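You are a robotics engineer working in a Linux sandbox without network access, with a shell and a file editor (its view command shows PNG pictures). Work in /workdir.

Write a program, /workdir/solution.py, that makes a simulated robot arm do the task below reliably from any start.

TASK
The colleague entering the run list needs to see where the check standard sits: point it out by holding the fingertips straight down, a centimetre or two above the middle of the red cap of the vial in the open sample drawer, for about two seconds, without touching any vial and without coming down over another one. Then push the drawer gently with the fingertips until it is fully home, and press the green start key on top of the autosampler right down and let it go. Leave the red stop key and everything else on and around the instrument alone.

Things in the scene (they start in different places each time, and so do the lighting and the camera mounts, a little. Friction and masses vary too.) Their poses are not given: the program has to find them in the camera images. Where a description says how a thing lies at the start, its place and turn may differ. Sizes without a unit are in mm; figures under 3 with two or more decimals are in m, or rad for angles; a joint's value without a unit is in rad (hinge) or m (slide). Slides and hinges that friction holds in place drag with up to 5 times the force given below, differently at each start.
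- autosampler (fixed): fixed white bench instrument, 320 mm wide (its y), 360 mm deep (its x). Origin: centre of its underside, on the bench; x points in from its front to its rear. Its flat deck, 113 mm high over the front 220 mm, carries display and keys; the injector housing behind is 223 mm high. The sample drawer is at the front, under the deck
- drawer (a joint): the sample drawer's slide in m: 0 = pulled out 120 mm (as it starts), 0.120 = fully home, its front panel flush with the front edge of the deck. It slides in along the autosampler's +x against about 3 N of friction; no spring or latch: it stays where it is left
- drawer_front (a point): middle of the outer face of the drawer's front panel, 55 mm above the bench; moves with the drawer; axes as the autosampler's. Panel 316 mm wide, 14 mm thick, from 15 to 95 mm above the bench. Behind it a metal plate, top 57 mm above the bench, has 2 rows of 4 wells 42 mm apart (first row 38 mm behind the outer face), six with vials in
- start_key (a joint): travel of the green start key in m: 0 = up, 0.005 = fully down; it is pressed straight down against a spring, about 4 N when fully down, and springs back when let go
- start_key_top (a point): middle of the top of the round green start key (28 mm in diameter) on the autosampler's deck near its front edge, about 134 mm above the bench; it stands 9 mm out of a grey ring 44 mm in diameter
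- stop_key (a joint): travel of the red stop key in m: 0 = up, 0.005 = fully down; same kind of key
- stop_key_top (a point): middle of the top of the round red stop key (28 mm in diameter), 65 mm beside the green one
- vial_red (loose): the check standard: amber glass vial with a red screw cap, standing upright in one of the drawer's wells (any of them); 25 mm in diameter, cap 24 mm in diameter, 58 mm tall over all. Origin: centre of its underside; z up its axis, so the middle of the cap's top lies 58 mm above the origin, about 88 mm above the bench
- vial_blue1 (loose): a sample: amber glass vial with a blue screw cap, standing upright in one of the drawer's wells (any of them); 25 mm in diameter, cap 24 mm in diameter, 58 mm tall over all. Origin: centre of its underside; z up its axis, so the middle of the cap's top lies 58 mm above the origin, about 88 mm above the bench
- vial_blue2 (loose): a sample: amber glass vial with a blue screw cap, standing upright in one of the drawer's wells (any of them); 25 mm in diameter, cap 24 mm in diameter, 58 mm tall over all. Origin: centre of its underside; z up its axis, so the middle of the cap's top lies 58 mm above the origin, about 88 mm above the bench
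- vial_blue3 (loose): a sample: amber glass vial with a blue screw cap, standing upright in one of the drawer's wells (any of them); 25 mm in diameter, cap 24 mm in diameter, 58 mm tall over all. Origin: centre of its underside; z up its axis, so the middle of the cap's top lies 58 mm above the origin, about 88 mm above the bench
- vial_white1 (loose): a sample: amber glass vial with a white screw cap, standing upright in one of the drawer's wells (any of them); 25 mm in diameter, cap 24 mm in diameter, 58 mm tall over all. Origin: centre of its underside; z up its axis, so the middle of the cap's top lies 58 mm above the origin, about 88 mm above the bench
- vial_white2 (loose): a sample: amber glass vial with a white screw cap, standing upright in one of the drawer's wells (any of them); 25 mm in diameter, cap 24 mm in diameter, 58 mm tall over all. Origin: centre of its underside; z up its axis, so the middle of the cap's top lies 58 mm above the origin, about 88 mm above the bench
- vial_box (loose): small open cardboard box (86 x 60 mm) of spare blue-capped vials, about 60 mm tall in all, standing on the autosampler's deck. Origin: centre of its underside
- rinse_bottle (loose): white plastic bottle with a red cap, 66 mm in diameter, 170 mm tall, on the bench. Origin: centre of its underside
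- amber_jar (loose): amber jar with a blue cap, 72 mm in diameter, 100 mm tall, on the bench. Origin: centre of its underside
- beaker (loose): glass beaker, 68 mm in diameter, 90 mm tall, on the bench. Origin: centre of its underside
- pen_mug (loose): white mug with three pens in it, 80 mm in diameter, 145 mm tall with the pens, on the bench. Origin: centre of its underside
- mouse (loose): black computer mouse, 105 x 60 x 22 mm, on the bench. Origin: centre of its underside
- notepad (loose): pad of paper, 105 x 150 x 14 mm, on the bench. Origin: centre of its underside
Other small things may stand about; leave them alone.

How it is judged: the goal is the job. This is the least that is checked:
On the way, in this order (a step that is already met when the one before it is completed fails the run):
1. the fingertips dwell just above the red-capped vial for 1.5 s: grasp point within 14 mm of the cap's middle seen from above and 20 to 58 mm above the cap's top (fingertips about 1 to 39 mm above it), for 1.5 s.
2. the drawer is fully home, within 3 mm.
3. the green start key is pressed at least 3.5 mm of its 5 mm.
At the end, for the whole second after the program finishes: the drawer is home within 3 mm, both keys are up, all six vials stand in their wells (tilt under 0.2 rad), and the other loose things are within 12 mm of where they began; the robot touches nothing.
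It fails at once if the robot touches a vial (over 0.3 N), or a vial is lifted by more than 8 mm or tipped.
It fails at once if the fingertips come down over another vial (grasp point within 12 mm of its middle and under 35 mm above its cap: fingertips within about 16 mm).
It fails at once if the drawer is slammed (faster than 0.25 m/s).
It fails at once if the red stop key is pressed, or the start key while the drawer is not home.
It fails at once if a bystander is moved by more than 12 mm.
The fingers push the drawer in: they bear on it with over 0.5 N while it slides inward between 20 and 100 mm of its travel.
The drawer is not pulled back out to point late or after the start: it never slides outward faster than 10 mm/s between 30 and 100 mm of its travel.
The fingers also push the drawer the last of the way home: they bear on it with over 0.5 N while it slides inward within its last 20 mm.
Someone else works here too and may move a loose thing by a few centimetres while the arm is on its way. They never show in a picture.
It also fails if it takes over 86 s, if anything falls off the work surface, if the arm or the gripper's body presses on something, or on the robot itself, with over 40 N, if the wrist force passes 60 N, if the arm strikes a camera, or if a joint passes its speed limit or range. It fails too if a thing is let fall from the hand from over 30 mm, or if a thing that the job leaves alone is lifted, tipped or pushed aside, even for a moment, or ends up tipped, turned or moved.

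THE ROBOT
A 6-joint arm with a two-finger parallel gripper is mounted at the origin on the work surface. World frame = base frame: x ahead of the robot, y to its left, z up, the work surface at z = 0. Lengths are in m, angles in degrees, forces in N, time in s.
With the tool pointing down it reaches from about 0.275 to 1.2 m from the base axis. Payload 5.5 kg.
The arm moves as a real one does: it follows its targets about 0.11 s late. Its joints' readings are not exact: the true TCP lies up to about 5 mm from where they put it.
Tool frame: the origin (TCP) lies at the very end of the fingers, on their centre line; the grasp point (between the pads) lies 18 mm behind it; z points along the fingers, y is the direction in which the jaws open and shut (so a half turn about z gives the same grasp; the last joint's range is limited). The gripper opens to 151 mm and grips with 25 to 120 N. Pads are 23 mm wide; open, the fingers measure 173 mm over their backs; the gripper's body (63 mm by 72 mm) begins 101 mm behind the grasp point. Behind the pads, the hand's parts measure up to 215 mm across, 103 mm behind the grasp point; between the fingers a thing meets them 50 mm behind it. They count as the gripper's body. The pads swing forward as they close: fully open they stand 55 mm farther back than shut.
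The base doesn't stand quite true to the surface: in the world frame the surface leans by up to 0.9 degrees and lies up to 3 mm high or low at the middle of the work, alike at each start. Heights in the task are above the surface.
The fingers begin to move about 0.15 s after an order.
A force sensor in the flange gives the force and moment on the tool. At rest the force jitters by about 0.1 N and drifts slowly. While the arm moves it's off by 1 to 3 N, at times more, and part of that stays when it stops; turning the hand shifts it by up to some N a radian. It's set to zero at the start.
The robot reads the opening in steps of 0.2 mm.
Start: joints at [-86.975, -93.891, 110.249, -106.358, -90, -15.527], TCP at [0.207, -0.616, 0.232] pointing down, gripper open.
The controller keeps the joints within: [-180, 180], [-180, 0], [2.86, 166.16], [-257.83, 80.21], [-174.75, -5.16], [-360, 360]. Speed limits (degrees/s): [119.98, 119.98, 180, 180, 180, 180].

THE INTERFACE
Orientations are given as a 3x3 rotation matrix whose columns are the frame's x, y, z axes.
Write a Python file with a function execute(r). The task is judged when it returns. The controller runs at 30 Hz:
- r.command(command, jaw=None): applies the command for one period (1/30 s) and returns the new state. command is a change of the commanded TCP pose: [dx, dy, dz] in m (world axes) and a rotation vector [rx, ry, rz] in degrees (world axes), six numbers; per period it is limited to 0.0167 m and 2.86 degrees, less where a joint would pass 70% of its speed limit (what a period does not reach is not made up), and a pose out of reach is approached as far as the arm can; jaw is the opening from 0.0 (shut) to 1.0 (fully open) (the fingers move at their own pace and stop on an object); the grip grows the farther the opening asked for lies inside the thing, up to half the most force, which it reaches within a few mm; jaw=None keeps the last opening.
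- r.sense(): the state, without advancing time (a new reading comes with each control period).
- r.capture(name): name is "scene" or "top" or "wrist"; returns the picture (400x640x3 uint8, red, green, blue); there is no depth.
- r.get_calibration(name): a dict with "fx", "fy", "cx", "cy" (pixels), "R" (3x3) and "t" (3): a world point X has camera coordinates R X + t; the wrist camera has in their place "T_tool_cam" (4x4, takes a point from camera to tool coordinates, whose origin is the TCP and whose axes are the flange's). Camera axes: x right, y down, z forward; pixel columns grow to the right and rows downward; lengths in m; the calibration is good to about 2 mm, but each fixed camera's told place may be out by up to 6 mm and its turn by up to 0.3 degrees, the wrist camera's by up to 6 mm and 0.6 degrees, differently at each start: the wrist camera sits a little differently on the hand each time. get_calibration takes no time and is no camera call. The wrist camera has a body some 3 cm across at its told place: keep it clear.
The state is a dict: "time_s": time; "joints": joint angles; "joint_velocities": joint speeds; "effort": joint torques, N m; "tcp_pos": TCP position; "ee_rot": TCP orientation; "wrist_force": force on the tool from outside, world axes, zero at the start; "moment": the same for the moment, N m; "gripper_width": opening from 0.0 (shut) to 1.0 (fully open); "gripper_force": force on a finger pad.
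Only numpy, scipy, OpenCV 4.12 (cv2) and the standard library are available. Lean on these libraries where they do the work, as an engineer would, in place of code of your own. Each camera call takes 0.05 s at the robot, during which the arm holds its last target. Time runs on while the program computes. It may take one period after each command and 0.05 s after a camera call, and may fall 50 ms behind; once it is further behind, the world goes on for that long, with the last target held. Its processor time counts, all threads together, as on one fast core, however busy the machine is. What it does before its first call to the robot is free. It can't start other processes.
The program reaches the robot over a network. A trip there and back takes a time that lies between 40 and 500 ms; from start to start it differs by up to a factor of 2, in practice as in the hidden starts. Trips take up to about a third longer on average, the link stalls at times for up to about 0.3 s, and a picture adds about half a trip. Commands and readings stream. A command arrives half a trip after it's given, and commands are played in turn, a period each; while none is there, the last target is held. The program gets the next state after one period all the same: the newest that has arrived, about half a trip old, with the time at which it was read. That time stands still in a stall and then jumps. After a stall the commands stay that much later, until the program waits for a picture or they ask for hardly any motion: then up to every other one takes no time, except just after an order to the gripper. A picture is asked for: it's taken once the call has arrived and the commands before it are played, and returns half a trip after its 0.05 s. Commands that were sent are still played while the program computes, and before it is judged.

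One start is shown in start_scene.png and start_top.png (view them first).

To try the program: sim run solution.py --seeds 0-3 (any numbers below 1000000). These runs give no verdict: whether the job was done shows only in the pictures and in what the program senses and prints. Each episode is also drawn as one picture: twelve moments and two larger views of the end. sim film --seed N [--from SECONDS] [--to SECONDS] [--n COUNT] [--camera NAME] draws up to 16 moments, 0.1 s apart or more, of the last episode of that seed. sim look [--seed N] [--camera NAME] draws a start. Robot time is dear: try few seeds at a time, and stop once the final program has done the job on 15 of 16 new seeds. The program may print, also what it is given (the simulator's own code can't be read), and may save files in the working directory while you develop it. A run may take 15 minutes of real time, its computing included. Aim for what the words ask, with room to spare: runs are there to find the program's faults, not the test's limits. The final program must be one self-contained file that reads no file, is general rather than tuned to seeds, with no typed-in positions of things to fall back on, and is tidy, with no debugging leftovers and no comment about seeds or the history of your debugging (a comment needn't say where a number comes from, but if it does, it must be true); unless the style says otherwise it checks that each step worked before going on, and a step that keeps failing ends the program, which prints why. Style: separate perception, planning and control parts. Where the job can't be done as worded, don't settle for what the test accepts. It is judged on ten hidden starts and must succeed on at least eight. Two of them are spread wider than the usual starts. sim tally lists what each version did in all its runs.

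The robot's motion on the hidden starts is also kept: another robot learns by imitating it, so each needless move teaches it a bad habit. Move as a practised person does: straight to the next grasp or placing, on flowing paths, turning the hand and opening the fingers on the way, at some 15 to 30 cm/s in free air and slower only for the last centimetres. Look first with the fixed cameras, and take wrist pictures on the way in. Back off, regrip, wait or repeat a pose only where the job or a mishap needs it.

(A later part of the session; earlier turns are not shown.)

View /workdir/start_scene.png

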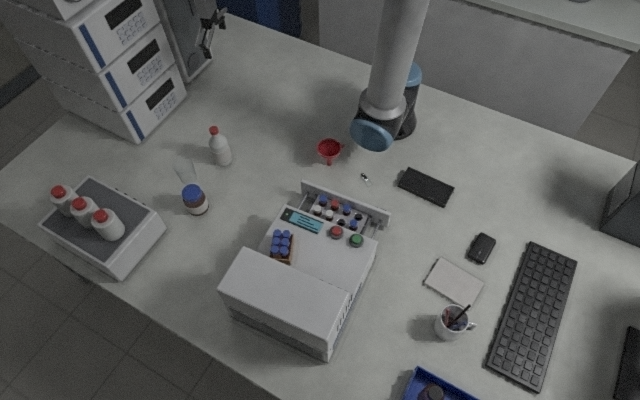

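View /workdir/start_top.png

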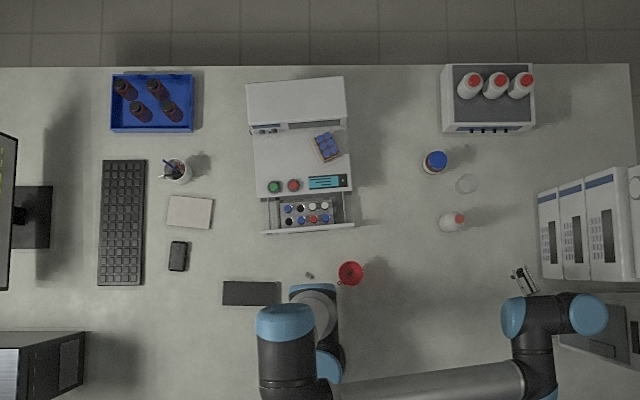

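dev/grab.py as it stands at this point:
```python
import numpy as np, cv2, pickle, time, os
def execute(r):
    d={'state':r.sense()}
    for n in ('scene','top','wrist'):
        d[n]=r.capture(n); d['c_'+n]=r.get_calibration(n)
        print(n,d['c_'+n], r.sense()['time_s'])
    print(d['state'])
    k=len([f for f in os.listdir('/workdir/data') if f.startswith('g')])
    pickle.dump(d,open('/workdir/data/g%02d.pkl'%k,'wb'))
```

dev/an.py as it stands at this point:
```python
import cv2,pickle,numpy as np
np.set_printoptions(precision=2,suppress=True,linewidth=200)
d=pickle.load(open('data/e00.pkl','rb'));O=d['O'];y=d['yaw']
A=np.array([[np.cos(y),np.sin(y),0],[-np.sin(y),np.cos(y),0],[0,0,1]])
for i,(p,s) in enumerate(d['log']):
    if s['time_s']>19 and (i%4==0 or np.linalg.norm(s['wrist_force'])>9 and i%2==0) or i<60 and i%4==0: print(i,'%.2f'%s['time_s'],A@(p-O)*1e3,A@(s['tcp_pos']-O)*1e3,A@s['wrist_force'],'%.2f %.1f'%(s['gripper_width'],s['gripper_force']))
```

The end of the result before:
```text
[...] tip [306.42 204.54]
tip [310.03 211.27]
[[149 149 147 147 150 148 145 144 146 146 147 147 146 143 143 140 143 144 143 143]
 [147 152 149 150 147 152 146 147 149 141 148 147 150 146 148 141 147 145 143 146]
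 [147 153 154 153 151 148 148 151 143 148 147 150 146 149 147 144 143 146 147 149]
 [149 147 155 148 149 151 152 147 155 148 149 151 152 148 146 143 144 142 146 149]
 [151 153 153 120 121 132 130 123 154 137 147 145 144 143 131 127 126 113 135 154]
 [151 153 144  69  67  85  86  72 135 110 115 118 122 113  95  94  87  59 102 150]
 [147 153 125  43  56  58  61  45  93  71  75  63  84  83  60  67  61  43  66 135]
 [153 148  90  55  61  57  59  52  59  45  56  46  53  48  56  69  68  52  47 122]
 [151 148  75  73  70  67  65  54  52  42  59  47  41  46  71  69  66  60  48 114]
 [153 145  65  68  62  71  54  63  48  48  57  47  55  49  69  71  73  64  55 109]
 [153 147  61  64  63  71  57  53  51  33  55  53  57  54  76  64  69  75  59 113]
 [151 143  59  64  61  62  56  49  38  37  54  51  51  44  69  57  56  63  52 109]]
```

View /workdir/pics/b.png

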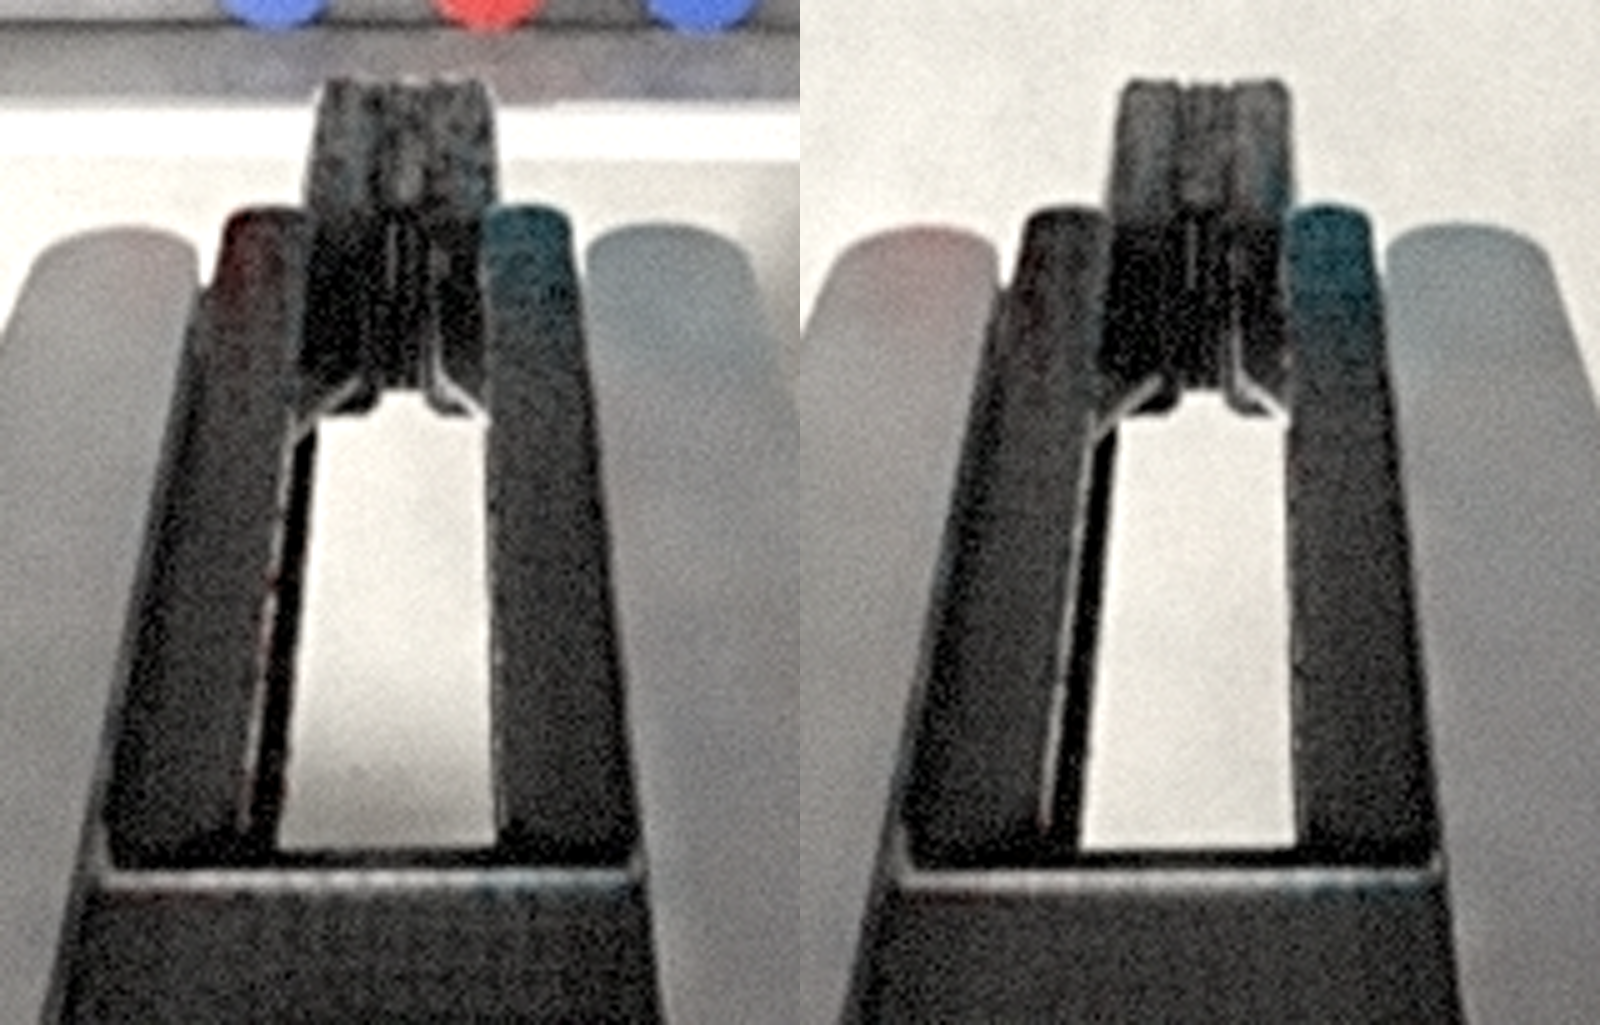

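```bash
cd /workdir; cat > solution.py <<'E'
"""Point out the red-capped vial, push the sample drawer home, press the start key.

A fixed camera finds the autosampler roughly. One wrist picture on the way in gives its
pose relative to the shut fingertips. The drawer and the key are then each pushed by feel
to their hard stop, and the travel from first touch to the stop shows that it worked.

Lengths are in m, forces in N. The instrument frame has its origin on the bench below the
middle of the deck's front edge, x into the instrument, y to the left and z up.
"""
from dataclasses import dataclass

import cv2
import numpy as np
from scipy.optimize import least_squares
from scipy.spatial.transform import Rotation

# The instrument, in its own frame.
DRAWER_TRAVEL = 0.120
KEY_TRAVEL = 0.005
CAP_TOP = 0.088
CAP_RADIUS = 0.012
KEY_RADIUS = 0.014
START_KEY = np.array([0.030, 0.100, 0.134])
STOP_KEY = np.array([0.030, 0.035, 0.134])
LAMP = np.array([0.035, -0.130, 0.1155])
WELLS = np.array([[x, y, CAP_TOP] for x in (-0.082, -0.040)
                  for y in (-0.063, -0.021, 0.021, 0.063)])

# The hand and its controller.
TIP_EDGE = np.array([0.0115, 0.0, 0.0])  # the fingertips' edge on the camera's side, tool frame
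PERIOD = 1 / 30
UP = np.array([0.0, 0.0, 1.0])


class StepFailed(Exception):
    """A step of the job could not be done; the message says why."""


# ------------------------------------------------------------------------------ perception

RED, GREEN, BLUE = range(3)
BODY = np.array([0.0, 0.0, 0.0045])  # a cap's or key's blob is centred this far below its top


@dataclass
class Frame:
    """A rigid placement: takes points of its own into the parent frame."""
    rot: np.ndarray
    pos: np.ndarray

    def __call__(self, points):
        return np.asarray(points) @ self.rot.T + self.pos

    def local(self, points):
        return (np.asarray(points) - self.pos) @ self.rot

    def then(self, child):
        return Frame(self.rot @ child.rot, self(child.pos))

    def nudged(self, shift, turn):
        return Frame(Rotation.from_rotvec(turn).as_matrix() @ self.rot, self.pos + shift)


@dataclass
class Camera:
    """A pinhole camera on a carrier: the world for a fixed one, the tool for the wrist one."""
    focal: np.ndarray
    centre: np.ndarray
    mount: Frame
    carrier: Frame

    @classmethod
    def from_calibration(cls, cal, state):
        lens = np.array([cal["fx"], cal["fy"]]), np.array([cal["cx"], cal["cy"]])
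        if "T_tool_cam" in cal:
            mount = np.asarray(cal["T_tool_cam"])
            return cls(*lens, Frame(mount[:3, :3], mount[:3, 3]), tool_frame(state))
        rot = np.asarray(cal["R"]).T
        return cls(*lens, Frame(rot, -rot @ cal["t"]), Frame(np.eye(3), np.zeros(3)))

    def remounted(self, shift, turn):
        return Camera(self.focal, self.centre, self.mount.nudged(shift, turn), self.carrier)

    def carried_by(self, carrier):
        return Camera(self.focal, self.centre, self.mount, carrier)

    def project(self, points):
        seen = self.mount.local(self.carrier.local(points))
        return self.focal * seen[..., :2] / seen[..., 2:] + self.centre

    def pixels_per_metre(self, point):
        return self.focal[0] / self.mount.local(self.carrier.local(point))[2]

    def on_level(self, pixel, height):
        pose = self.carrier.then(self.mount)
        ray = pose.rot @ np.append((pixel - self.centre) / self.focal, 1.0)
        return pose.pos + ray * (height - pose.pos[2]) / ray[2]


@dataclass
class Blob:
    pixel: np.ndarray
    area: int
    strength: float


@dataclass
class Sighting:
    """What one picture tells: the instrument's frame and the red cap's top in that frame."""
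    frame: Frame
    camera: Camera
    red_cap: np.ndarray = None
    red_strength: float = 0.0


def tool_frame(state):
    return Frame(np.asarray(state["ee_rot"]), np.asarray(state["tcp_pos"]))


def colour_excess(image, colour):
    """How far one channel exceeds the other two; zero where the colour is not clear."""
    channels = list(cv2.split(cv2.GaussianBlur(image.astype(np.float32), (0, 0), 0.7)))
    own = channels.pop(colour)
    excess = own - np.maximum(*channels)
    return np.where((excess > 0.18 * own) & (excess > 12), excess, 0)


def find_blobs(image, colour):
    """Patches of one colour that lie wholly in the picture, each cut at half its strength."""
    excess = colour_excess(image, colour)
    _, labels, stats, _ = cv2.connectedComponentsWithStats((excess > 0).astype(np.uint8))
    blobs = []
    for label, (x, y, w, h, area) in enumerate(stats):
        cut_off = min(x, y) == 0 or x + w == image.shape[1] or y + h == image.shape[0]
        if label == 0 or area < 12 or cut_off:
            continue
        patch = excess[y:y + h, x:x + w] * (labels[y:y + h, x:x + w] == label)
        strength = float(np.percentile(patch[patch > 0], 85))
        rows, cols = np.nonzero(patch > strength / 2)
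        blobs.append(Blob(np.array([x + cols.mean(), y + rows.mean()]), len(rows), strength))
    return blobs


def discs(blobs, camera, height, radius):
    """The blobs as big as a disc of this radius at this height, each with its world place."""
    found = []
    for blob in blobs:
        place = camera.on_level(blob.pixel, height)
        if 0.6 < blob.area / (np.pi * (radius * camera.pixels_per_metre(place)) ** 2) < 2.2:
            found.append((blob, place))
    return found


def match_landmarks(image, camera):
    """Find the pair of keys that has the most caps in the wells before it.

    Returns a first frame, the (landmark, blob) pairs and the red cap's pair, if it was seen.
    """
    red, green, blue = (find_blobs(image, colour) for colour in (RED, GREEN, BLUE))
    start, stop, wells = START_KEY - BODY, STOP_KEY - BODY, WELLS - BODY
    red_caps, blue_caps = (discs(b, camera, wells[0, 2], CAP_RADIUS) for b in (red, blue))

    def in_wells(caps, frame):
        gaps = [(np.linalg.norm(frame(wells) - place, axis=1), blob) for blob, place in caps]
        return [(wells[gap.argmin()], blob) for gap, blob in gaps if gap.min() < 0.014]

    best = None
    for start_blob, start_at in discs(green, camera, start[2], KEY_RADIUS):
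        for stop_blob, stop_at in discs(red, camera, stop[2], KEY_RADIUS):
            across = start_at - stop_at
            if abs(np.linalg.norm(across) - np.linalg.norm(start - stop)) > 0.009:
                continue
            rot = Rotation.from_euler("z", np.arctan2(-across[0], across[1])).as_matrix()
            frame = Frame(rot, (start_at + stop_at) / 2 - rot @ (start + stop) / 2)
            # Amber glass is reddish too, but much duller than the cap and the stop key.
            reds = [pair for pair in in_wells(red_caps, frame)
                    if pair[1].strength > 0.45 * stop_blob.strength]
            red_pair = max(reds, key=lambda pair: pair[1].strength, default=None)
            caps = in_wells(blue_caps, frame) + ([red_pair] if red_pair else [])
            pairs = [(start, start_blob), (stop, stop_blob)] + caps
            pairs += [(LAMP, blob) for blob in green if np.linalg.norm(
                camera.on_level(blob.pixel, LAMP[2]) - frame(LAMP)) < 0.012]
            if len(caps) >= 2 and (best is None or len(pairs) > len(best[1])):
                best = frame, pairs, red_pair
    return best


def find_fingertips(image, camera):
    """The pixel of the shut fingertips' edge, the top of a dark block; None if unclear."""
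    edge = camera.carrier(TIP_EDGE)
    u, v = np.rint(camera.project(edge)).astype(int)
    half = int(round(0.011 * camera.pixels_per_metre(edge)))
    reach, margin = 18, 45
    grey = cv2.cvtColor(image[v - margin:v + margin + 1, u - margin:u + margin + 1],
                        cv2.COLOR_RGB2GRAY)
    shade = cv2.GaussianBlur(np.log(grey.astype(np.float32) + 10), (0, 0), 1.0)
    down, right = np.gradient(shade)
    tops = cv2.blur(-down, (2 * half - 5, 1))
    sides = cv2.blur(right, (1, 15))
    rows, cols = np.mgrid[margin - reach:margin + reach + 1, margin - reach:margin + reach + 1]
    edges = np.array([tops[rows, cols], -sides[rows + 9, cols - half],
                      sides[rows + 9, cols + half]])
    score = np.cbrt(np.clip(edges, 0, None).prod(axis=0))
    if score.max() < 0.05:
        return None
    weights = np.clip(score - 0.7 * score.max(), 0, None)
    peak = np.array([(weights * cols).sum(), (weights * rows).sum()]) / weights.sum()
    return peak + (u - margin, v - margin)


def locate(image, camera, tip_pixel=None):
    """Fit the instrument's pose to one picture; None if it is not there or fits badly.

    The camera's mounting error is fitted with it, which the fingertips' pixel pins down.
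    """
    match = match_landmarks(image, camera)
    if match is None:
        return None
    first, pairs, red_pair = match
    points = np.array([point for point, _ in pairs])
    pixels = np.array([blob.pixel for _, blob in pairs])
    # Likely size of each unknown: instrument shift and turn, then camera shift and turn.
    spread = np.array([0.05, 0.05, 0.003, 0.01, 0.01, 0.2] + [0.003] * 3 + [0.005] * 3)

    def unpack(x):
        shift, turn, cam_shift, cam_turn = (x * spread).reshape(4, 3)
        return first.nudged(shift, turn), camera.remounted(cam_shift, cam_turn)

    def misfit(x):
        frame, cam = unpack(x)
        errors = [(cam.project(frame(points)) - pixels).ravel() / 0.6]
        if tip_pixel is not None:
            errors.append((cam.project(cam.carrier(TIP_EDGE)) - tip_pixel) / 0.6)
        return np.concatenate(errors + [x])

    fit = least_squares(misfit, np.zeros(12), loss="soft_l1", f_scale=2.0, ftol=1e-4)
    sighting = Sighting(*unpack(fit.x))
    frame, camera = sighting.frame, sighting.camera
    if np.median(np.linalg.norm(camera.project(frame(points)) - pixels, axis=1)) > 2.0:
        return None
    if red_pair is not None:
        well, blob = red_pair
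        sighting.red_cap = frame.local(camera.on_level(blob.pixel, frame(well)[2])) + BODY
        sighting.red_strength = blob.strength
    return sighting


def red_cap_below(image, state, sighting):
    """Whether the red cap's far rim shows beyond the fingertips that point at it."""
    camera = sighting.camera.carried_by(tool_frame(state))
    rim = sighting.frame(sighting.red_cap + (CAP_RADIUS, 0, 0))
    u, v = np.rint(camera.project(rim)).astype(int)
    excess = colour_excess(image[v - 12:v + 13, u - 20:u + 21], RED)
    return np.count_nonzero(excess > 0.35 * sighting.red_strength) > 40


# -------------------------------------------------------------------------------- planning

CRUISE = 0.28        # m/s in free air
ACCELERATION = 0.6   # m/s^2
VIEW = (-0.068, 0.235)  # fingertips' x and z from which keys and wells are all in the picture
POINT_GAP = 0.015    # fingertips above the red cap
OVER_VIALS = 0.135   # fingertips' height when crossing the other vials and the front panel
OVER_KEYS = 0.162
PUSH_HEIGHT = 0.072
PUSH_LEAN = np.radians(8)  # the fingertips lead, so that the knuckles stay off the deck
LEAD_IN = 0.007      # a push by feel begins this far before the expected touch


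@dataclass
class Move:
    """A flowing move through world waypoints, turning the hand on the way."""
    waypoints: np.ndarray
    attitude: Rotation
    rounding: float
    speed: float = CRUISE
    end_speed: float = 0.0


@dataclass
class Stroke:
    """A straight push of something that gives way for `travel` and then meets a stop."""
    touch: np.ndarray  # where the TCP should be when the fingertips first touch
    direction: np.ndarray
    travel: float
    touch_speed: float
    speed: float


def attitude(frame, lean=0.0):
    """Fingers down, wrist camera on the instrument's side, tips leaning in by `lean`."""
    yaw = np.arctan2(frame.rot[1, 0], frame.rot[0, 0])
    return Rotation.from_euler("ZYX", [yaw, -lean, np.pi])


def plan_view(sighting):
    y = 0.0 if sighting.red_cap is None else 0.7 * sighting.red_cap[1]
    return Move(sighting.frame([[VIEW[0], y, VIEW[1]]]), attitude(sighting.frame), 0.0)


def plan_point(sighting):
    cap = sighting.frame(sighting.red_cap)
    return Move(np.array([cap + 0.065 * UP, cap + POINT_GAP * UP]),
                attitude(sighting.frame), 0.035, speed=0.2)


def plan_drawer(sighting):
    """Up from the vial, over the front panel and down before it; then the push."""
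    frame, (x, y, _) = sighting.frame, sighting.red_cap
    touch = np.array([-DRAWER_TRAVEL - TIP_EDGE[0], 0.5 * y + 0.015, PUSH_HEIGHT])
    clear = touch[0] - 0.022
    stroke = Stroke(frame(touch), frame.rot[:, 0], DRAWER_TRAVEL, touch_speed=0.03, speed=0.10)
    route = [[x, y, OVER_VIALS], [clear, touch[1], OVER_VIALS], [clear, touch[1], PUSH_HEIGHT],
             touch - (LEAD_IN, 0, 0)]
    return Move(frame(route), attitude(frame, PUSH_LEAN), 0.022, 0.2, stroke.touch_speed), stroke


def plan_key(sighting, start):
    """Off the front panel, up past the deck's edge and down to the start key; then the press."""
    frame = sighting.frame
    x, y, z = frame.local(start)
    key = frame(START_KEY)
    stroke = Stroke(key, -UP, KEY_TRAVEL, touch_speed=0.011, speed=0.011)
    route = [frame([x - 0.016, y, z + 0.008]),
             frame([x - 0.016, 0.3 * y + 0.7 * START_KEY[1], OVER_KEYS]),
             key + (OVER_KEYS - START_KEY[2]) * UP, key + LEAD_IN * UP]
    return Move(np.array(route), attitude(frame), 0.02, 0.2, stroke.touch_speed), stroke


def plan_back_off(start, hand, stroke, distance):
    return Move(np.array([start - distance * stroke.direction]), hand, 0.0, speed=0.2)


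def rounded_path(points, rounding):
    """Points a quarter of a millimetre apart along a polyline with its corners rounded."""
    t = np.linspace(0, 1, 200)[:, None]
    pieces = [points[:1]]
    last = len(points) - 3
    for i, (before, corner, after) in enumerate(zip(points, points[1:], points[2:])):
        ends = []
        for other, outer in ((before, i == 0), (after, i == last)):
            length = max(np.linalg.norm(other - corner), 1e-9)
            ends.append(corner + (other - corner) * min(rounding / length, 0.9 if outer else 0.5))
        pieces.append((1 - t) ** 2 * ends[0] + 2 * t * (1 - t) * corner + t ** 2 * ends[1])
    path = np.vstack(pieces + [points[-1:]])
    along = np.append(0, np.cumsum(np.linalg.norm(np.diff(path, axis=0), axis=1)))
    even = np.linspace(0, along[-1], int(along[-1] / 0.00025) + 3)
    return np.column_stack([np.interp(even, along, axis) for axis in path.T]), even


def trajectory(position, hand, move):
    """One (position, attitude) per control period, within the speed and acceleration limits."""
    path, along = rounded_path(np.vstack([position, move.waypoints]), move.rounding)
    step = max(along[1], 1e-9)
    bend = np.linalg.norm(np.diff(path, 2, axis=0), axis=1) / step ** 2
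    limit = np.minimum(move.speed ** 2, 1.5 * ACCELERATION / (bend + 1e-9))
    limit = np.concatenate([[0.0], limit, [move.end_speed ** 2]])
    gain = 2 * ACCELERATION * along
    rising = np.minimum.accumulate(limit - gain) + gain
    falling = np.minimum.accumulate((limit + gain)[::-1])[::-1] - gain
    speed = np.sqrt(np.clip(np.minimum(rising, falling), 1e-8, None))
    times = np.append(0, np.cumsum(2 * step / (speed[1:] + speed[:-1])))
    share = np.linspace(0, 1, int(times[-1] / PERIOD) + 2)[1:]
    positions = np.column_stack([np.interp(share * times[-1], times, axis) for axis in path.T])
    turn = (move.attitude * hand.inv()).as_rotvec()
    turned = np.clip(share / 0.9, 0, 1)
    turned = turned ** 2 * (3 - 2 * turned)
    return zip(positions, Rotation.from_rotvec(np.outer(turned, turn)) * hand)


# --------------------------------------------------------------------------------- control

CREEP = 0.0015        # m/s into a hard stop: the arm is stiff and its readings come late
BRAKING = 0.25        # m/s^2
TOUCH_DOUBT = 0.005   # how far off the expected touch may be
TOUCH_FORCE = 0.2     # on a pad
STOP_RISE = np.array([2.5, 1.0])  # rise of the wrist and pad forces that marks a hard stop
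MOST_FORCE = 28.0


class Arm:
    """Streams targets to the robot, with the fingers shut, and keeps the commanded pose."""

    def __init__(self, robot):
        self.robot = robot
        self.state = robot.sense()
        self.position = np.array(self.state["tcp_pos"], float)
        self.hand = Rotation.from_matrix(self.state["ee_rot"])

    def step(self, position, hand):
        turn = (hand * self.hand.inv()).as_rotvec(degrees=True)
        self.state = self.robot.command(np.append(position - self.position, turn), jaw=0.0)
        self.position, self.hand = position, hand

    def hold(self, seconds):
        for _ in range(round(seconds / PERIOD)):
            self.step(self.position, self.hand)

    def follow(self, move):
        for position, hand in trajectory(self.position, self.hand, move):
            self.step(position, hand)

    def picture(self, name):
        """A picture and the camera that took it."""
        if name == "wrist":
            self.hold(0.1)  # the arm lags its targets
        image = self.robot.capture(name)
        self.state = self.robot.sense()
        return image, Camera.from_calibration(self.robot.get_calibration(name), self.state)

    def off_target(self):
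        return np.linalg.norm(self.state["tcp_pos"] - self.position)

    def touching(self):
        return self.state["gripper_force"] > TOUCH_FORCE

    def push(self, stroke):
        """Push to a hard stop; returns the travel from first touch to it, None if none was met.

        The stop lies a full travel beyond the last place known to be free, or farther, so the
        target runs briskly to just short of that and only creeps from there on.
        """
        def depth_of(point):
            return (point - stroke.touch) @ stroke.direction

        unloaded = self.state["wrist_force"]
        free, touched, speed, fresh = -TOUCH_DOUBT, None, stroke.touch_speed, True
        margin = 0.0003 + 0.004 * stroke.travel
        depths, forces = [], []
        deadline = self.state["time_s"] + 15.0
        while self.state["time_s"] < deadline:
            target = depth_of(self.position)
            room = max(free + stroke.travel - margin - target, 0.0)
            speed = min(stroke.touch_speed if target < TOUCH_DOUBT else stroke.speed,
                        max(speed, stroke.touch_speed) + BRAKING * PERIOD,
                        np.sqrt(2 * BRAKING * room), room / (2 * PERIOD))
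            speed = max(speed, CREEP if fresh else 0.0)
            read_at = self.state["time_s"]
            self.step(self.position + stroke.direction * speed * PERIOD, self.hand)
            fresh = self.state["time_s"] > read_at

            depth = depth_of(self.state["tcp_pos"])
            force = np.array([(unloaded - self.state["wrist_force"]) @ stroke.direction,
                              self.state["gripper_force"]])
            if touched is None and (self.touching() or force[0] > 10.0):
                touched, free = depth, min(free, depth)
            if touched is None:
                free = max(free, depth)
                if depth > 3 * TOUCH_DOUBT:
                    return None
                continue
            if force[0] > MOST_FORCE:
                return depth - free
            behind = [f for d, f in zip(depths, forces) if 0.0005 < depth - d < 0.02]
            if behind and depth - free > max(0.003, stroke.travel - 0.004):
                rise = force - np.max(behind, axis=0)
                if (rise > STOP_RISE).all() or rise[0] > 3 * STOP_RISE[0]:
                    return depth - free
            if depth - touched > stroke.travel + TOUCH_DOUBT:
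                return None
            depths.append(depth)
            forces.append(force)
        return None


# --------------------------------------------------------------------------------- the job

TRIES = 3


def find_instrument(arm):
    for name in ("top", "scene") * 2:
        sighting = locate(*arm.picture(name))
        if sighting is not None:
            return sighting
    raise StepFailed("neither fixed camera shows the autosampler's keys and open drawer")


def point_at_red_cap(arm, sighting):
    """Look from above, come down over the red cap and dwell; returns the close sighting."""
    for _ in range(TRIES):
        arm.follow(plan_view(sighting))
        image, camera = arm.picture("wrist")
        close = locate(image, camera, find_fingertips(image, camera))
        if close is None or close.red_cap is None:
            why = "the wrist camera does not show a red cap in the drawer"
            sighting = close or sighting
            continue
        sighting = close
        arm.follow(plan_point(sighting))
        image, _ = arm.picture("wrist")
        if red_cap_below(image, arm.state, sighting):
            arm.hold(1.7)  # with the picture, about two seconds
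            if arm.off_target() < 0.003:
                return sighting
        why = "the fingertips did not end up over the red cap"
    raise StepFailed(why)


def close_drawer(arm, sighting):
    approach, stroke = plan_drawer(sighting)
    arm.follow(approach)
    for _ in range(TRIES):
        travel = arm.push(stroke)
        if travel is not None and travel > stroke.travel - 0.0015:
            print(f"drawer home: stop met after {1000 * travel:.1f} mm")
            return
        stopped_at = np.array(arm.state["tcp_pos"])
        arm.follow(plan_back_off(arm.position, arm.hand, stroke, 2 * LEAD_IN))
        if travel is None:
            raise StepFailed("the drawer's stop was not where the pictures put it")
        arm.hold(0.5)
        stroke.touch, stroke.travel = stopped_at, stroke.travel - travel
    raise StepFailed(f"the drawer sticks {1000 * stroke.travel:.0f} mm short of home")


def press_start_key(arm, sighting):
    approach, stroke = plan_key(sighting, arm.position)
    arm.follow(approach)
    for _ in range(TRIES):
        travel = arm.push(stroke)
        pressed = travel is not None and travel > KEY_TRAVEL - 0.0008
        arm.follow(plan_back_off(arm.position, arm.hand, stroke, 0.05 if pressed else 0.02))
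        arm.hold(0.4)
        if arm.touching():
            raise StepFailed("the fingertips still touch something above the start key")
        if pressed:
            print(f"start key pressed: stop met after {1000 * travel:.1f} mm")
            return
    raise StepFailed("the start key does not go right down")


def execute(r):
    arm = Arm(r)
    try:
        sighting = point_at_red_cap(arm, find_instrument(arm))
        close_drawer(arm, sighting)
        press_start_key(arm, sighting)
    except StepFailed as failure:
        print(f"stopped: {failure}")
E
cat > dev/off.py <<'E'
import sys;sys.path.insert(0,'.')
import pickle,time,glob
from solution import *
np.set_printoptions(precision=1,suppress=True,linewidth=200)
def show(tag,im,cam,tip=None):
    t=time.process_time();s=locate(im,cam,tip);t=time.process_time()-t
    if s is None:print(tag,None);return
    m=match_landmarks(im,cam)
    print(tag,len(m[1]),s.frame.pos*1e3,Rotation.from_matrix(s.frame.rot).as_euler('ZYX',degrees=True),None if s.red_cap is None else s.red_cap*1e3,round(s.red_strength),'cam',(s.camera.mount.pos-cam.mount.pos)*1e3,tip,'%.3f'%t)
if __name__=='__main__':
  for k in (0,1):
    d=pickle.load(open('data/g%02d.pkl'%k,'rb'))
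    for n in('top','scene'):show(n,d[n],Camera.from_calibration(d['c_'+n],d['state']))
  for i in range(2,13):show(i,cv2.imread('pics/look_%d.png'%i)[...,::-1].copy(),Camera.from_calibration(d['c_top'],None))
  d=pickle.load(open('data/e00.pkl','rb'))
  for im,s in d['pics'][1:]:
    c=Camera.from_calibration(d['c_wrist'],s);tip=find_fingertips(im,c);print(tip);show('w',im,c,tip)
E
python3 dev/off.py
```

```text
top 6 [533.1  20.    0.1] [28.5  0.  -0. ] [-40.  -20.9  88. ] 55 cam [ 0.   0.  -0.1] None 0.035
scene None
top 6 [ 550.6 -107.1    0.2] [-16.3   0.1  -0. ] [-81.9 -20.8  88. ] 55 cam [ 0.  -0.  -0.2] None 0.028
scene None
2 6 [ 578.6 -151.    -0.4] [-22.4  -0.    0. ] [-81.5 -62.2  88. ] 49 cam [-0.   0.   0.4] None 0.029
3 6 [597.2 -66.   -0.2] [-0.8 -0.   0. ] [-82.   20.5  88. ] 56 cam [-0.   0.   0.2] None 0.030
4 6 [622.9  -5.   -0.3] [-3.6 -0.   0. ] [-81.6 -21.   88. ] 52 cam [-0.  -0.   0.3] None 0.029
5 6 [584.2   1.7  -0.1] [-17.4  -0.   -0. ] [-82.  -62.9  88. ] 35 cam [-0.   0.   0.1] None 0.030
6 6 [570.8  79.2   0. ] [-27.7  -0.   -0. ] [-40.4 -63.   88. ] 57 cam [-0.  0. -0.] None 0.027
7 6 [600.1 -38.6  -0.3] [ 6. -0.  0.] [-40.3  62.9  88. ] 50 cam [-0.  -0.   0.3] None 0.026
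8 6 [583.5  14.5  -0.5] [-10.9  -0.    0. ] [-40.1 -62.2  88. ] 47 cam [-0.  -0.   0.5] None 0.028
9 6 [597.8 -66.9  -0.5] [-3.5 -0.   0. ] [-40.  -20.6  88. ] 46 cam [-0.  -0.   0.5] None 0.030
10 6 [589.2  97.2  -0.3] [-16.8  -0.1   0. ] [-40.4 -62.3  88. ] 41 cam [-0.   0.   0.3] None 0.030
11 6 [586.7 125.9  -0. ] [ 0.7  0.  -0. ] [-40.3 -62.6  88. ] 51 cam [ 0. -0.  0.] None 0.027
12 6 [618.4  77.9  -0.4] [-15.1  -0.   -0. ] [-81.8 -20.4  88. ] 46 cam [-0.  -0.   0.4] None 0.025
[310.3 211.9]
w 7 [ 547.  -112.9    2.9] [-16.3   0.3   0. ] [-82.1 -21.   88. ] 91 cam [ 2.3 -2.2  4.2] [310.3 211.9] 0.034
[310.  211.8]
w 6 [ 547.  -113.5    2.8] [-16.4   0.2  -0.1] [-82.1 -21.   88. ] 100 cam [ 2.3 -1.9  4.1] [310.  211.8] 0.038
[310.8 212.7]
w None
[309.7 211.1]
w 6 [ 547.3 -113.4    2.9] [-16.2  -0.   -0. ] [-82.  -21.1  88. ] 89 cam [ 2.2 -1.9  4.1] [309.7 211.1] 0.031
[310.2 211.1]
w 7 [ 546.8 -113.6    2.8] [-16.7   0.3  -0.2] [-82.2 -21.   88. ] 101 cam [ 2.2 -1.9  3.2] [310.2 211.1] 0.032
[311.7 214.7]
w 6 [ 549.6 -114.     2.3] [-16.4  -0.2  -0.3] None 0 cam [ 4.3 -2.6  4.4] [311.7 214.7] 0.034
[310.1 211.5]
w None
[309.9 219.7]
w None
[309.4 222. ]
w None
[310.2 211.2]
w None
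[313.9 213.7]
w None
[321.5 211.3]
w None
[309.5 211.8]
w None
```

```bash
cd /workdir; python3 - <<'E'
import sys;sys.path.insert(0,'dev')
from off import *
for k in (0,1):
    d=pickle.load(open('data/g%02d.pkl'%k,'rb'));c=Camera.from_calibration(d['c_scene'],None)
    for col,h in((GREEN,.13),(RED,.13),(BLUE,.084)):
        for b in find_blobs(d['scene'],col):
            p=c.on_level(b.pixel,h)
            if 270<b.pixel[0]<370 and 150<b.pixel[1]<230:print(k,col,b,p*1e3,b.area/np.pi/(.013*c.pixels_per_metre(p))**2)
    print(match_landmarks(d['scene'],c))
E
cat > dev/mk.sh <<'E'
cat solution.py > dev/logged.py
cat >> dev/logged.py <<'F'

_execute=execute
class _Spy:
    def __init__(s,r):s.r=r;s.D={'log':[],'pics':[],'push':[]}
    def command(s,c,jaw=None):
        st=s.r.command(c,jaw=jaw);s.D['log'].append((np.array(c),st));return st
    def sense(s):return s.r.sense()
    def get_calibration(s,n):return s.r.get_calibration(n)
    def capture(s,n):
        im=s.r.capture(n);s.D['pics'].append((n,im,s.r.get_calibration(n),s.r.sense()));return im
def execute(r):
    import pickle
    np.set_printoptions(precision=1,suppress=True)
    s=_Spy(r);p0=Arm.push;l0=locate
    def loc(im,cam,tip=None):
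        g=l0(im,cam,tip)
        if g:print('loc',g.frame.pos*1e3,Rotation.from_matrix(g.frame.rot).as_euler('ZYX',degrees=True),None if g.red_cap is None else g.red_cap*1e3,'cam',(g.camera.mount.pos-cam.mount.pos)*1e3,tip)
        else:print('loc none')
        return g
    globals()['locate']=loc
    def push(a,k):
        n=len(s.D['log']);t=p0(a,k);L=[x[1] for x in s.D['log'][n:]]
        s.D['push'].append((n,len(s.D['log']),k.touch,k.direction))
        print('push t=%.1f..%.1f stop error %.1f mm, mid pad %.1f'%(L[0]['time_s'],L[-1]['time_s'],1e3*((L[-1]['tcp_pos']-k.touch)@k.direction-k.travel),L[len(L)//2]['gripper_force']))
        return t
    Arm.push=push
    try:_execute(s)
    finally:
        name='r%06d'%(abs(s.D['pics'][0][2]['t'][0])*1e8%1e6);print(name)
        pickle.dump(s.D,open('/workdir/data/%s.pkl'%name,'wb'))
F
E
sh dev/mk.sh; sim run dev/logged.py --seeds 2-4
```

```text
0 1 Blob(pixel=array([357.1, 211.7]), area=41, strength=25.672266006469727) [521.9 112.4 130. ] 0.6933598013203847
0 0 Blob(pixel=array([318. , 197.7]), area=55, strength=46.06584167480469) [539.5 -13.2 130. ] 0.9633782973228573
0 0 Blob(pixel=array([335.9, 210.5]), area=58, strength=53.95441818237305) [550.5  55.5 130. ] 0.983247975177421
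0 2 Blob(pixel=array([305.6, 185.8]), area=60, strength=33.673065185546875) [497.6 -84.2  84. ] 1.1707887156685142
0 2 Blob(pixel=array([331.5, 186.6]), area=51, strength=35.212852478027344) [458.  -10.9  84. ] 0.9939297303529598
0 2 Blob(pixel=array([344.1, 198.3]), area=47, strength=36.53868865966797) [475.6  45.3  84. ] 0.8883540387509374
0 2 Blob(pixel=array([293.5, 228.4]), area=398, strength=42.6283073425293) [647.2 -36.2  84. ] 6.947483236298136
None
1 1 Blob(pixel=array([307.6, 212.4]), area=15, strength=21.678129196166992) [592.5 -22.1 130. ] 0.2693022133706551
1 0 Blob(pixel=array([310.1, 175.6]), area=46, strength=36.166664123535156) [474.6 -89.8 130. ] 0.9102909502724801
1 0 Blob(pixel=array([294.3, 198.6]), area=53, strength=42.89497375488281) [573.8 -84.3 130. ] 0.9856776490916017
1 2 Blob(pixel=array([302. , 167.7]), area=47, strength=29.680858612060547) [ 437.6 -147.8   84. ] 1.023181299065919
1 2 Blob(pixel=array([300.5, 182.7]), area=42, strength=30.30814552307129) [ 490.5 -118.3   84. ] 0.877757332496465
1 2 Blob(pixel=array([318.4, 183.6]), area=46, strength=28.909332275390625) [461.1 -66.5  84. ] 0.9600421439195848
None
seed 2: ran (18.06 s)
  peaks (forces smoothed over 0.04 s; joint_speed as a share of its limit): {'wrist_N': 20.17, 'joint_speed': 0.3}
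  printed:
    loc [601.8   4.4   0.2] [-7.  0. -0.] [-82.3  20.7  88. ] cam [ 0.  -0.  -0.2] None
    loc [594.6  -2.    1.6] [-7.4  0.  -0.2] [-82.   20.9  88. ] cam [ 2.9 -2.1  2.8] [310.6 211.5]
    push t=8.3..12.2 stop error -0.9 mm, mid pad 3.6
    drawer home: stop met after 120.7 mm
    push t=13.6..15.5 stop error -1.0 mm, mid pad 0.8
    start key pressed: stop met after 5.2 mm
    r987499
seed 3: ran (18.62 s)
  peaks (forces smoothed over 0.04 s; joint_speed as a share of its limit): {'wrist_N': 33.16, 'joint_speed': 0.28}
  printed:
    loc [ 562.1 -126.8    0.3] [-20.6   0.1  -0. ] [-82.2 -63.2  88. ] cam [ 0.   0.  -0.3] None
    loc [ 561.9 -125.3    3.5] [-21.    0.3  -0.1] [-81.7 -62.8  88. ] cam [-0.6 -0.9  3.1] [307.8 205.9]
    push t=8.0..12.3 stop error -0.7 mm, mid pad 6.0
    drawer home: stop met after 121.4 mm
    push t=13.8..16.0 stop error 0.7 mm, mid pad 0.0
    start key pressed: stop met after 5.1 mm
    r048045
seed 4: ran (17.67 s)
  peaks (forces smoothed over 0.04 s; joint_speed as a share of its limit): {'wrist_N': 24.95, 'joint_speed': 0.29}
  printed:
    loc [597.7 -46.4   0.2] [ 0.2  0.  -0. ] [-82.7  20.8  88. ] cam [-0.   0.  -0.2] None
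    loc [603.3 -49.9   0.4] [ 0.8  0.2 -0.1] [-82.1  21.1  88. ] cam [-1.7 -0.7 -0.3] [308.  201.6]
    push t=8.2..12.1 stop error 0.9 mm, mid pad 5.6
    drawer home: stop met after 121.0 mm
    push t=13.4..15.2 stop error -2.3 mm, mid pad 1.1
    start key pressed: stop met after 5.3 mm
    r930674
seed 2 drawn, picture: /workdir/pics/film_8_2.png
seed 3 drawn, picture: /workdir/pics/film_8_3.png
seed 4 drawn, picture: /workdir/pics/film_8_4.png
3 run
```

View /workdir/pics/film_8_3.png

```bash
cd /workdir; cat > dev/pl.py <<'E'
import sys;sys.path.insert(0,'dev')
from off import *
names=sys.argv[1:];rows=[]
for n in names:
    D=pickle.load(open('data/%s.pkl'%n,'rb'));L=D['log']
    t=np.array([s['time_s'] for c,s in L]);P=np.array([s['tcp_pos'] for c,s in L]);F=np.array([s['wrist_force'] for c,s in L]);G=np.array([s['gripper_force'] for c,s in L])
    v=np.array([np.linalg.norm(c[:3])*30 for c,s in L])
    im=np.full((400,1280,3),255,'u1')
    def line(x,y,col):cv2.polylines(im,[np.c_[x,y].astype('i4')],False,col,1,cv2.LINE_AA)
    x=np.arange(len(L))*2.3
    line(x,390-v*1200,(0,0,0));line(x,390-G*20,(255,0,0));line(x,390-(P[:,2])*1500,(0,150,0))
    line(x,390-np.linalg.norm(F-F[D['push'][0][0]],axis=1)*10,(0,0,255))
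    w=[p[1] for p in D['pics'] if p[0]=='wrist']
    rows.append(np.hstack([im,w[0][:,120:520],cv2.resize(w[1][140:273,245:378],(400,400))]))
cv2.imwrite('pics/a.png',np.vstack(rows)[...,::-1])
E
python3 dev/pl.py r987499 r048045 r930674
```

View /workdir/pics/a.png

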